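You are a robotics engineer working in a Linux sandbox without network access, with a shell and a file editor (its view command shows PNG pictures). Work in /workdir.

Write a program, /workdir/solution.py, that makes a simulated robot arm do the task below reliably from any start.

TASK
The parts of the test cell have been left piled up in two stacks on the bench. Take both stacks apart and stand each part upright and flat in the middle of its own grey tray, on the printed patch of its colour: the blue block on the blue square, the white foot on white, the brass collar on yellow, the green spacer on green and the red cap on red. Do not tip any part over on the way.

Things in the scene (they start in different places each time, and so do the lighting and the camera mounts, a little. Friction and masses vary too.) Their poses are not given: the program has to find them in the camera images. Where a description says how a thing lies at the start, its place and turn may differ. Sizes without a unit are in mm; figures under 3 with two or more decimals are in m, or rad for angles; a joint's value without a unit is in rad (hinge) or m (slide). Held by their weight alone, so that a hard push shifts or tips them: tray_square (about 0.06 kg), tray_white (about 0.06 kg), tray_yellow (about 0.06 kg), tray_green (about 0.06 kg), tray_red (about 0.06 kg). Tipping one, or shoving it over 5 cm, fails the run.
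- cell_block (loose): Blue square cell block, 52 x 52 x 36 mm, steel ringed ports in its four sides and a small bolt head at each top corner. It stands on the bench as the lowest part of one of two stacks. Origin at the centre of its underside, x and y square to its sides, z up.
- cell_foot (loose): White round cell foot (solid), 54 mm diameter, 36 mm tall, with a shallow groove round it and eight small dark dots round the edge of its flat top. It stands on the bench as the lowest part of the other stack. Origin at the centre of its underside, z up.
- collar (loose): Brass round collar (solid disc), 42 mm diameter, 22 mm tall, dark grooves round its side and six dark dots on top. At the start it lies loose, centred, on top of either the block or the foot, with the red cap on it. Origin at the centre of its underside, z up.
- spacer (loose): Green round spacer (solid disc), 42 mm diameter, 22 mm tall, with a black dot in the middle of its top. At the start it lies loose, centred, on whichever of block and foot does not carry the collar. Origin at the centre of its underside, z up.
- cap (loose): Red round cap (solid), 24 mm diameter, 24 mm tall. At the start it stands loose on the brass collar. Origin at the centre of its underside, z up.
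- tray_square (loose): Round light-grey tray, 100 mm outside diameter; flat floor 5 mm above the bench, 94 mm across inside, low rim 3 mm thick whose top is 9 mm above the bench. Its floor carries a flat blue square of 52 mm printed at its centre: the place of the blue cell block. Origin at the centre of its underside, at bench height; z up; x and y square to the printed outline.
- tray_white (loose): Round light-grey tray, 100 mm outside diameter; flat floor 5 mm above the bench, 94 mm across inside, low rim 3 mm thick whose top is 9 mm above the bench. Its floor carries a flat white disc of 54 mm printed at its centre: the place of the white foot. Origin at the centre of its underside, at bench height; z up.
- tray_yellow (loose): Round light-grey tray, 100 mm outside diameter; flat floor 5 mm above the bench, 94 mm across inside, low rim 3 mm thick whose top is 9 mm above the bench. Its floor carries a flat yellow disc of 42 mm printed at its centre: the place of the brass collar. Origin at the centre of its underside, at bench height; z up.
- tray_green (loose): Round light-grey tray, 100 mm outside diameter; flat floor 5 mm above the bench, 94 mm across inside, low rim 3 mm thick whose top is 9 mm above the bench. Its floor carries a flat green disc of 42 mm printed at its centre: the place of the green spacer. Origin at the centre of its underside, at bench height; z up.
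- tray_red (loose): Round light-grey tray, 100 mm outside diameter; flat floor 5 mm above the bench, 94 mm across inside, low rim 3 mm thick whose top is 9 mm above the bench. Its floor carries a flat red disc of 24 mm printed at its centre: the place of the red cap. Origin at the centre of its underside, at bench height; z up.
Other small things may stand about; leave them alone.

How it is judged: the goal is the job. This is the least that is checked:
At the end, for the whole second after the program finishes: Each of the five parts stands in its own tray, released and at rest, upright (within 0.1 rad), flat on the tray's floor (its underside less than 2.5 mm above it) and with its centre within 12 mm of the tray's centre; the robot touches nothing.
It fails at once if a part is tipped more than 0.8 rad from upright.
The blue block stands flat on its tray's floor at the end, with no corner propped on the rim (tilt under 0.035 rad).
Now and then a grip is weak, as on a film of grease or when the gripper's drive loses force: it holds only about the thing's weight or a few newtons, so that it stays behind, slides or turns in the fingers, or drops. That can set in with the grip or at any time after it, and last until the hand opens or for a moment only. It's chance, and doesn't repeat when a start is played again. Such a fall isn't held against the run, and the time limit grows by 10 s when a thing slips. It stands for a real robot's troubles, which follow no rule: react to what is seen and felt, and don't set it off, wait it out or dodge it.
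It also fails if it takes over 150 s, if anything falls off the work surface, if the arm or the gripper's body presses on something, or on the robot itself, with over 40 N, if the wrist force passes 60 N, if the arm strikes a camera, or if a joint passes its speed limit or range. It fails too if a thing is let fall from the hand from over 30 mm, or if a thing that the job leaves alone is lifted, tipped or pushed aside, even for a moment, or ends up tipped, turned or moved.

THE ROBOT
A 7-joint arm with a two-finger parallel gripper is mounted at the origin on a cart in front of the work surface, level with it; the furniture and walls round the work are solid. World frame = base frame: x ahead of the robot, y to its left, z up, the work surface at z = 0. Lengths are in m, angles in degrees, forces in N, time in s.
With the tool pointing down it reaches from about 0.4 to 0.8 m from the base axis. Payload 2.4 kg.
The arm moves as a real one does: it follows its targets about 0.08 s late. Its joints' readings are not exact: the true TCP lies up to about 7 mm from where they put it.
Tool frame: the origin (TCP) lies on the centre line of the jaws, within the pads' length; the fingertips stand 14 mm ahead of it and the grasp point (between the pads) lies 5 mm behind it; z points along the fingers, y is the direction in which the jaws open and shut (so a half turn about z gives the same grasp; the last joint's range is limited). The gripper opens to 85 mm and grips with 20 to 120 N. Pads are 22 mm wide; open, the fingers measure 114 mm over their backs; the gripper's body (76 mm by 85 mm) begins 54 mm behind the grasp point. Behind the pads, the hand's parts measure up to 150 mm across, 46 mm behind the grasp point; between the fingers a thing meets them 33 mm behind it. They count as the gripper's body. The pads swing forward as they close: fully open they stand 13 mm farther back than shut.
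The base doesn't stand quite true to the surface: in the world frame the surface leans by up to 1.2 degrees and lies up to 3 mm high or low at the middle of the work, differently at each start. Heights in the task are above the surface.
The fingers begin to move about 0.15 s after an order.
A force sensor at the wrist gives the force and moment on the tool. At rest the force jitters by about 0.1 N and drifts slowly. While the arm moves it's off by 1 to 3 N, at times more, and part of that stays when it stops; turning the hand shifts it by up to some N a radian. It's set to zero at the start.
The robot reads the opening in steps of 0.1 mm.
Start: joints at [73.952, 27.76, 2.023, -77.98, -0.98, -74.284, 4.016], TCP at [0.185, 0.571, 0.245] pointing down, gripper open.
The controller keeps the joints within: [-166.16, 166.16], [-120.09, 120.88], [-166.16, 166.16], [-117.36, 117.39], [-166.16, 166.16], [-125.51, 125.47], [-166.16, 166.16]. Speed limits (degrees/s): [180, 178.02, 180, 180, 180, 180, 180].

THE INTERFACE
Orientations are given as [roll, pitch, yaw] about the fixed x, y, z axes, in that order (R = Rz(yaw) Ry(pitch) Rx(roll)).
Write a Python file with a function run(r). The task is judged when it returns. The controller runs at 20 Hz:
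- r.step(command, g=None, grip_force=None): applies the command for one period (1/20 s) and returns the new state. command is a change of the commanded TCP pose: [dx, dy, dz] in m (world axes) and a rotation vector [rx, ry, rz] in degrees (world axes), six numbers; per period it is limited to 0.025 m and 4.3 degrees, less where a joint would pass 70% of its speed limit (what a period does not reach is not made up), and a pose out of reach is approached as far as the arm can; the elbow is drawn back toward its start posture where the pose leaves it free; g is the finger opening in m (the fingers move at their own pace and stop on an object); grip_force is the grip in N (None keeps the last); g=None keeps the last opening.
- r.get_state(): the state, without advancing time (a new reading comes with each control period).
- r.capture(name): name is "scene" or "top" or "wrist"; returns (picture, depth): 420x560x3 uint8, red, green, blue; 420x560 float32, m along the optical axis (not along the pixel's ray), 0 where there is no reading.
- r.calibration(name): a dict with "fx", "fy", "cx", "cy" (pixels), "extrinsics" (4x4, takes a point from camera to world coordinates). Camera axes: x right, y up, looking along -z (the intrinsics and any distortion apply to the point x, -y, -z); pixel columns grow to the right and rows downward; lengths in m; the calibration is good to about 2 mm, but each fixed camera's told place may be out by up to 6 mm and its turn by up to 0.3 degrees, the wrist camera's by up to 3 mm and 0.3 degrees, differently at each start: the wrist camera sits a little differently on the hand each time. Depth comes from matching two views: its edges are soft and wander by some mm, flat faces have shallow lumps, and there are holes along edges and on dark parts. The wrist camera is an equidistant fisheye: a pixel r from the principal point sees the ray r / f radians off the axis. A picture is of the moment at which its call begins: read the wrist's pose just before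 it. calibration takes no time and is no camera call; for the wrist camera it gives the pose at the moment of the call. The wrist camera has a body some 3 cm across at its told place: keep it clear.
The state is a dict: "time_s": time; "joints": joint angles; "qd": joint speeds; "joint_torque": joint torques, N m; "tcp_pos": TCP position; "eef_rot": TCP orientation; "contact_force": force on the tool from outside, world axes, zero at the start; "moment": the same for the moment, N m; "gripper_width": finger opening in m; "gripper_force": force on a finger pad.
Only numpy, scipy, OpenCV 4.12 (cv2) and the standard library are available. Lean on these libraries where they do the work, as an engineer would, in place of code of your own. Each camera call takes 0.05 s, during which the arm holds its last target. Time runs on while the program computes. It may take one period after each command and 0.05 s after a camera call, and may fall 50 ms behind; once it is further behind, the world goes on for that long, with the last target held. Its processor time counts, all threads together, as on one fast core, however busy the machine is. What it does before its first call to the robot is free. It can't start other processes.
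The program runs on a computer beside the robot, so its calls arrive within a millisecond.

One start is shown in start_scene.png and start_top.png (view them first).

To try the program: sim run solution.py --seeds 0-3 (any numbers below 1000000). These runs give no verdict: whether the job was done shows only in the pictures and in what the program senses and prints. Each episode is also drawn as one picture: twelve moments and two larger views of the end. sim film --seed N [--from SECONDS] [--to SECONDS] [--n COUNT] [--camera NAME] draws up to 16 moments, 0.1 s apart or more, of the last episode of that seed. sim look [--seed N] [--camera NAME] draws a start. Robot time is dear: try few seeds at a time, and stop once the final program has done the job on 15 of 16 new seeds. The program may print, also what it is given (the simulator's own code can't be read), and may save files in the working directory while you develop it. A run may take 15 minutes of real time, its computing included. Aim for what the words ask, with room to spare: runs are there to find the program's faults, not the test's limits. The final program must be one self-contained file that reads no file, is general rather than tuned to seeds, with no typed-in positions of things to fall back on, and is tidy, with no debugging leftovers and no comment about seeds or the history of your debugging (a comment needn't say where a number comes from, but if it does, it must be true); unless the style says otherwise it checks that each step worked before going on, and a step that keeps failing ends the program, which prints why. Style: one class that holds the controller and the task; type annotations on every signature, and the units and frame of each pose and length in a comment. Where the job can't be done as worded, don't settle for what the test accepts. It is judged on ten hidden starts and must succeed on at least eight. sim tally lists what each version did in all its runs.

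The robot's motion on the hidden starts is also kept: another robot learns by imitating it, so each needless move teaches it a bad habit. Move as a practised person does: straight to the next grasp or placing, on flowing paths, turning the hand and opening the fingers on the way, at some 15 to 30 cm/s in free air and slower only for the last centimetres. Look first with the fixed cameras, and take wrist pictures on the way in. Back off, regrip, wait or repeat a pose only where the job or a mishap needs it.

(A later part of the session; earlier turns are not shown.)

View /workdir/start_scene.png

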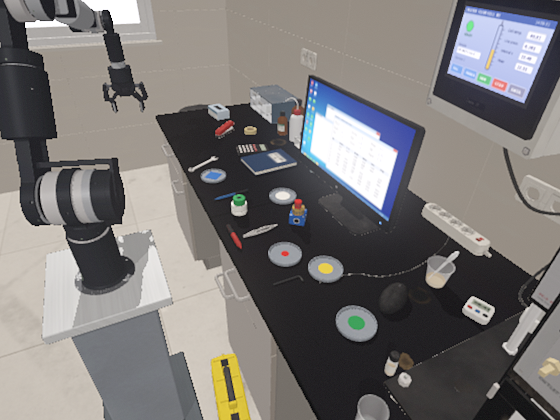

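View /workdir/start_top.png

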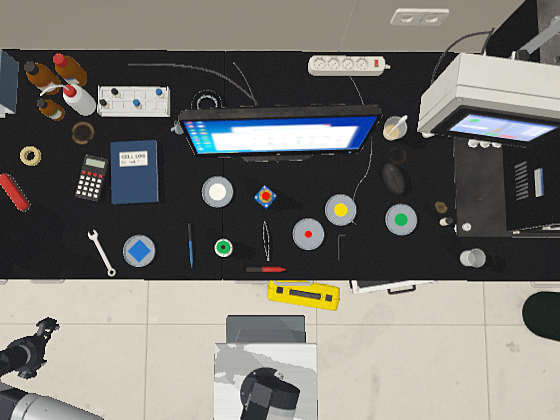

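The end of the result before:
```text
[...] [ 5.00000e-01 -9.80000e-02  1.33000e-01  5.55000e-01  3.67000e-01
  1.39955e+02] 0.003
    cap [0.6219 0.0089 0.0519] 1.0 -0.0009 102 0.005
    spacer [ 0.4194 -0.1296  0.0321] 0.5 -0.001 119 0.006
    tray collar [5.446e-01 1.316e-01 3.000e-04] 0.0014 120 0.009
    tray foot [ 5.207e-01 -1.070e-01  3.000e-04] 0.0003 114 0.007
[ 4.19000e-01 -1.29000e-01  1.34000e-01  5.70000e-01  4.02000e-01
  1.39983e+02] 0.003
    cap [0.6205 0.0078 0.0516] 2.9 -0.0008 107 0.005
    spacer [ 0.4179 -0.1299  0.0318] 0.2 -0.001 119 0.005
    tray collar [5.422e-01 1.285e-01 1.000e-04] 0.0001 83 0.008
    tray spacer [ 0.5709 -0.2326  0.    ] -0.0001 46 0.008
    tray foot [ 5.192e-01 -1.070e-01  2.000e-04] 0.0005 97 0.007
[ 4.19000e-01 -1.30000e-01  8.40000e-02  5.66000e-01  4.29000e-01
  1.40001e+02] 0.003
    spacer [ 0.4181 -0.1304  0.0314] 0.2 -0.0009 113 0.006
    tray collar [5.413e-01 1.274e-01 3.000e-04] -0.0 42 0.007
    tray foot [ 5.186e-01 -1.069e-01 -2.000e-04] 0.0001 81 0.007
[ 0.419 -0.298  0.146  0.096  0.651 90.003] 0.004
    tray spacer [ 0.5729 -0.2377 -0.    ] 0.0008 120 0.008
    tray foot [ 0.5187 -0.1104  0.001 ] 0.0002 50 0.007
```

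```bash
cd /workdir; cat > dev/wrap_tail.py <<'E'


import pickle as _pk, traceback as _tb
_run = run
class _Log:
    def __init__(s, r): s.r=r; s.log=[]; s.shots=[]
    def step(s,c,g=None,f=None):
        st=s.r.step(c,g,f); s.log.append((np.array(c),g,st)); return st
    def get_state(s): return s.r.get_state()
    def calibration(s,n): return s.r.calibration(n)
    def capture(s,n):
        st=s.r.get_state(); c=s.r.calibration(n); im=s.r.capture(n); s.shots.append((n,st,c,im)); return im
def run(r):
    L=_Log(r)
    try: _run(L)
    except Exception: print(_tb.format_exc())
    end=[(n,r.get_state(),r.calibration(n),r.capture(n)) for n in('top','scene')]
    tag='%04d'%(abs(r.calibration('top')['extrinsics'][0,3])*1e6%10000)
    print('log',tag); _pk.dump((L.log,L.shots,end),open(f'/workdir/dev/log_{tag}.pkl','wb'))
E
cat > dev/go.sh <<'E'
cd /workdir; cat solution.py dev/wrap_tail.py > dev/w.py; sim run dev/w.py --seeds $1
E
bash dev/go.sh 0-3
```

```text
seed 0: ran (25.31 s, 0.06 s of it while the program computed)
  peaks (forces smoothed over 0.04 s; joint_speed as a share of its limit): {'wrist_N': 23.06, 'joint_speed': 0.34}
  printed:
    [('cap', 132.0, 150.0), ('collar', 150.0, 144.0), ('foot', 138.0, 138.0), ('spacer', 126.0, 114.0), ('block', 103.52080687407464, 95.24761949225409)] 5.716238696469623 0.1583
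    cap seen [-0.0026  0.007  -0.0055] 0.1 -17.0 namespace(centre=array([0.00020992, 0.00052865]), yaw=np.float64(-424.9761413721489), res=np.float64(-0.000887676240867448), n=114)
    cap grip 0.021943999999999998 43.87838109629229 [ 0.0004  0.0008  0.001  -0.0435 -0.0284  0.0667]
    cap held [-0.0016 -0.0012 -0.0015] 0.4 namespace(centre=array([ 0.00017218, -0.00010495]), yaw=np.float64(30.003689910477274), res=np.float64(-0.00037515804327732313), n=78) tray [-0.0042  0.0059 -0.0057] namespace(centre=array([0.63726851, 0.23481775]), yaw=np.float64(-2282.8912279060355), res=np.float64(0.00013836474886824018), n=103)
    cap touch -0.0033 16.6
    cap check (array([ 0.0003,  0.0001, -0.0001]), np.float64(0.2), np.float64(-40.0)) True
    collar seen [-0.0007  0.0002  0.0001] 0.4 0.1 namespace(centre=array([ 0.00083377, -0.00058922]), yaw=np.float64(240.13781005849114), res=np.float64(-0.0010690528968241072), n=110)
    collar grip 0.04004 45.15027184272185 [ 0.0003  0.0001  0.001  -0.0181 -0.0184  0.004 ]
    collar held [-0.0002 -0.0011 -0.0015] 0.1 namespace(centre=array([ 0.00072046, -0.00146752]), yaw=np.float64(-49.419422747054874), res=np.float64(-0.0007528576164568326), n=87) tray [-0.0032  0.0045 -0.0052] namespace(centre=array([0.54490072, 0.13289299]), yaw=np.float64(7757.265466518939), res=np.float64(9.981907391332437e-05), n=94)
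    collar touch -0.0033 23.0
    collar check (array([ 0.0004, -0.0001,  0.0001]), np.float64(0.4), np.float64(0.1)) True
    foot seen [-0.0013 -0.0014 -0.0001] 0.4 -0.5 namespace(centre=array([ 0.00225599, -0.00108603]), yaw=np.float64(47.52022951682653), res=np.float64(-0.000915073947136795), n=118)
    foot grip 0.052312 47.64631836602348 [ 0.0004  0.      0.001  -0.0257 -0.0194  0.0134]
    foot held [-0.0003 -0.0012 -0.0014] 0.2 namespace(centre=array([ 0.00216913, -0.00194473]), yaw=np.float64(350.1765756960183), res=np.float64(-0.0007493770566561198), n=96) tray [-0.0003  0.0038 -0.0048] namespace(centre=array([ 0.52086635, -0.10732785]), yaw=np.float64(57.383657816789494), res=np.float64(-6.226910767427596e-05), n=83)
    foot touch -0.0031 17.8
    foot check (array([ 0.0006,  0.0003, -0.0001]), np.float64(0.3), np.float64(-4.7)) True
    spacer seen [ 0.0002  0.0037 -0.0043] 0.4 -35.7 namespace(centre=array([ 0.00144304, -0.00138648]), yaw=np.float64(-539.7134651421699), res=np.float64(-0.0010215348883202049), n=116)
    spacer grip 0.04004 43.73925084248185 [ 0.0005 -0.0002  0.0013 -0.0487 -0.0057 -0.0032]
    spacer held [ 0.0005 -0.001  -0.0021] 0.2 namespace(centre=array([ 0.00085996, -0.00246934]), yaw=np.float64(-85.53628769798867), res=np.float64(-0.0007571855733690229), n=89) tray [ 0.0011  0.0035 -0.0053] namespace(centre=array([ 0.57415939, -0.23727023]), yaw=np.float64(1472.667084911132), res=np.float64(0.00013223198218485777), n=89)
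    spacer touch -0.0028 11.2
    spacer check (array([0.0007, 0.0001, 0.    ]), np.float64(0.2), np.float64(38.2)) True
    block seen [ 0.0003 -0.0007  0.    ] 0.4 0.6 namespace(centre=array([ 0.00208879, -0.0017488 ]), yaw=np.float64(14.123104363041556), res=np.float64(-0.000984066450723728), n=111)
    block grip 0.051272 48.10667395591736 [ 0.0005 -0.0002  0.0013 -0.0683 -0.0206  0.0105]
    block held [ 0.0004 -0.0018 -0.0021] 0.3 namespace(centre=array([ 0.00174106, -0.00396754]), yaw=np.float64(6.404199821911237), res=np.float64(-0.0005643152555527883), n=78) tray [-0.0077  0.0019 -0.005 ] namespace(centre=array([0.43849747, 0.34975407]), yaw=np.float64(3897.7435677824105), res=np.float64(3.321097700582226e-05), n=87)
    block touch -0.0029 11.6
    block check (array([-0.0007,  0.0007, -0.0001]), np.float64(0.5), np.float64(0.2)) True
    log 5655
seed 1: ran (9.8 s)
  peaks (forces smoothed over 0.04 s; joint_speed as a share of its limit): {'wrist_N': 9.89, 'joint_speed': 0.24}
  printed:
    [('spacer', 90.0, 102.0), ('cap', 114.0, 132.0), ('collar', 150.0, 150.0), ('foot', 114.0, 78.0), ('block', 38.981478458118545, 71.31266030082728)] 5.979606776701505 0.1
    spacer seen [-0.0034 -0.005  -0.002 ] 0.4 10.3 namespace(centre=array([ 0.00102499, -0.00082753]), yaw=np.float64(10.265981186274031), res=np.float64(-0.0006674378248020078), n=114)
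    spacer grip 0.040144 46.09544685285073 [ 0.0005  0.0009  0.0017 -0.0679 -0.1873  0.0114]
    spacer held [-0.001   0.0018 -0.0016] 0.2 namespace(centre=array([-5.78780673e-05, -9.49950718e-04]), yaw=np.float64(-359.8474957944771), res=np.float64(-0.0005495150825984112), n=91) tray [ 0.0009 -0.0058 -0.0007] namespace(centre=array([0.48984262, 0.10991276]), yaw=np.float64(-2262.683665000246), res=np.float64(0.0004985945386758207), n=90)
    spacer touch -0.0027 4.1
    spacer check (array([0.0006, 0.0014, 0.0002]), np.float64(0.4), np.float64(0.0)) True
    cap seen [ 0.0028 -0.0042 -0.0007] 0.9 -14.0 namespace(centre=array([ 1.26381495e-04, -1.26240377e-05]), yaw=np.float64(-79.99815154662303), res=np.float64(-0.0005422184666641688), n=106)
    cap grip 0.022151999999999998 44.243011793914775 [ 0.0003  0.0005  0.0012 -0.0304 -0.0814  0.0302]
    Stopped: failed on cap
    log 0935
seed 2: ran (28.66 s, 0.06 s of it while the program computed)
  peaks (forces smoothed over 0.04 s; joint_speed as a share of its limit): {'wrist_N': 18.85, 'joint_speed': 0.35}
  printed:
    [('spacer', 138.0, 138.0), ('cap', 144.0, 144.0), ('collar', 144.0, 108.0), ('block', 73.43930033536829, 123.29488868994602), ('foot', 144.0, 144.0)] 22.35860375661606 0.1583
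    spacer seen [-0.0019  0.0051 -0.0026] 0.3 6.3 namespace(centre=array([ 0.00088074, -0.00229266]), yaw=np.float64(54.290449024449835), res=np.float64(-0.000628002972759922), n=116)
    spacer grip 0.040248 45.2957012783736 [ 0.0007  0.001   0.0014 -0.02   -0.0671  0.065 ]
    spacer held [-0.0008 -0.0009 -0.0012] 0.3 namespace(centre=array([ 0.00179995, -0.00231127]), yaw=np.float64(-54.308666305941536), res=np.float64(-0.0005547451279295096), n=88) tray [-0.0052  0.0033 -0.0027] namespace(centre=array([0.54341477, 0.12932579]), yaw=np.float64(-6362.191044160719), res=np.float64(0.0008291079291790626), n=111)
    spacer touch -0.0028 11.6
    spacer check (array([-0.0002,  0.0027,  0.0001]), np.float64(0.2), np.float64(29.9)) True
    cap seen [-0.005   0.0041 -0.003 ] 0.1 -34.0 namespace(centre=array([ 0.00024212, -0.00019627]), yaw=np.float64(20.012949939633792), res=np.float64(-0.0007599048301734114), n=113)
    cap grip 0.022255999999999998 44.34828410696355 [ 0.0005  0.001   0.0014 -0.0538 -0.0737  0.0495]
    cap held [-0.0008 -0.0007 -0.0013] 0.2 namespace(centre=array([ 4.14637843e-05, -2.46067100e-04]), yaw=np.float64(170.007451894842), res=np.float64(-0.0004383243732001916), n=78) tray [-0.0064  0.0031 -0.0033] namespace(centre=array([0.6108518 , 0.26534145]), yaw=np.float64(13773.477037742252), res=np.float64(0.0006520689497312784), n=103)
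    cap touch -0.0029 10.1
    cap check (array([0.0004, 0.0021, 0.0001]), np.float64(0.5), np.float64(-30.0)) True
    collar seen [ 0.0006 -0.002   0.0001] 0.2 -3.7 namespace(centre=array([ 0.00092154, -0.00079954]), yaw=np.float64(-399.69052229884636), res=np.float64(-0.0006720660720348146), n=111)
    collar grip 0.040248 45.94855623319745 [ 0.0004  0.0005  0.0012 -0.0254 -0.0765  0.0198]
    collar held [-0.0005 -0.001  -0.0011] 0.2 namespace(centre=array([ 0.00018642, -0.00122062]), yaw=np.float64(0.3177858941434348), res=np.float64(-0.0005436879574246597), n=84) tray [-0.0001  0.0011 -0.0022] namespace(centre=array([ 0.50592453, -0.44374743]), yaw=np.float64(-3046.116251679739), res=np.float64(0.0006564775028365909), n=92)
    collar touch -0.0028 13.2
    collar check (array([0.0006, 0.0001, 0.0002]), np.float64(0.4), np.float64(-18.4)) True
    block seen [-0.0009 -0.0027  0.0002] 0.3 2.3 namespace(centre=array([ 0.00014555, -0.00188009]), yaw=np.float64(75.71245686221616), res=np.float64(-0.0007683428691166484), n=119)
    block grip 0.051272 49.89885985851288 [ 0.0003  0.0003  0.0006 -0.001  -0.0975  0.0038]
    block held [-0.0002 -0.001  -0.0005] 0.2 namespace(centre=array([ 0.00087843, -0.00241909]), yaw=np.float64(31.22538552647604), res=np.float64(-0.0004372215152077443), n=78) tray [-0.0037  0.0024 -0.002 ] namespace(centre=array([ 0.54314345, -0.10057727]), yaw=np.float64(-7563.072695962837), res=np.float64(0.0004426695533162814), n=88)
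    block touch -0.0029 23.8
    block check (array([-0.0012,  0.0017,  0.0001]), np.float64(0.3), np.float64(0.2)) True
    foot seen [ 0.0002 -0.0004  0.0004] 0.2 -12.2 namespace(centre=array([ 0.00136098, -0.0007984 ]), yaw=np.float64(2291.834967272359), res=np.float64(-0.0009164110122160448), n=118)
    foot grip 0.052624 47.15428827563301 [-0.      0.0002  0.0015  0.0141 -0.0753  0.0097]
    foot held [-0.0011 -0.0006 -0.0016] 0.3 namespace(centre=array([ 0.00225755, -0.00313388]), yaw=np.float64(106.19532252051752), res=np.float64(-0.0005476569371380309), n=94) tray [-0.0079  0.0014 -0.0032] namespace(centre=array([0.45045367, 0.40818581]), yaw=np.float64(1433.4611956542471), res=np.float64(0.0003252129902563683), n=95)
    foot touch -0.0027 16.8
    foot check (array([-0.0008,  0.0022,  0.0001]), np.float64(0.3), np.float64(14.5)) True
    log 5524
seed 3: ran (17.4 s, 0.05 s of it while the program computed)
  peaks (forces smoothed over 0.04 s; joint_speed as a share of its limit): {'wrist_N': 19.04, 'joint_speed': 0.42}
  printed:
    [('spacer', 36.0, -6.0), ('cap', -36.0, -42.0), ('block', -48.66913464078388, -60.76935338154522), ('collar', -42.0, -42.0), ('foot', -42.0, -42.0)] 2.4593871130297686 0.15
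    spacer seen [-0.0012  0.0107 -0.005 ] 0.4 -5.9 namespace(centre=array([ 0.00045393, -0.00162701]), yaw=np.float64(-779.8594430580093), res=np.float64(-0.000949416699834945), n=119)
    spacer grip 0.040144 43.93410480537568 [ 0.0004  0.0006  0.0011 -0.0049 -0.1333  0.013 ]
    spacer held [-0.0002 -0.0003 -0.0015] 0.3 namespace(centre=array([-0.0017921 , -0.00028704]), yaw=np.float64(190.8543187509076), res=np.float64(-0.0005927010247772976), n=88) tray [ 0.0014  0.0119 -0.0075] namespace(centre=array([ 0.61029238, -0.29290358]), yaw=np.float64(408.3501488172744), res=np.float64(0.00030472491150659864), n=99)
    spacer touch -0.0022 15.2
    spacer check (array([0.0013, 0.0003, 0.0002]), np.float64(0.5), np.float64(0.1)) True
    cap seen [ 0.0013  0.0115 -0.0066] 1.3 -3.5 namespace(centre=array([0.00047421, 0.00116123]), yaw=np.float64(140.5277988332548), res=np.float64(-0.0006707178642197595), n=85)
    cap grip 0.022047999999999998 44.019819824025035 [ 0.0002  0.0002  0.0002 -0.0177 -0.047  -0.0025]
    cap held [ 0.0007 -0.0006 -0.0004] 0.8 namespace(centre=array([ 1.97489527e-05, -3.96400352e-04]), yaw=np.float64(-9167.324535727836), res=np.float64(-0.0003351733061375539), n=80) tray [-0.0044  0.0114 -0.0045] namespace(centre=array([0.47085478, 0.43288083]), yaw=np.float64(94.78306998323016), res=np.float64(0.0003007065096868322), n=85)
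    cap touch -0.0029 13.0
    cap check (array([0.0009, 0.002 , 0.0001]), np.float64(0.8), np.float64(-45.0)) True
    block seen [ 0.0009 -0.0001  0.    ] 0.4 0.2 namespace(centre=array([ 0.00061647, -0.00084998]), yaw=np.float64(41.481024956402074), res=np.float64(-0.0006733090059818942), n=112)
    block grip 0.051272 47.52945363521576 [ 0.0006  0.0006  0.001   0.0708 -0.0837  0.0167]
    Stopped: failed on block
    log 4774
seed 0 drawn, picture: /workdir/pics/film_13_0.png
seed 1 drawn, picture: /workdir/pics/film_13_1.png
seed 2 drawn, picture: /workdir/pics/film_13_2.png
seed 3 drawn, picture: /workdir/pics/film_13_3.png
4 run
```

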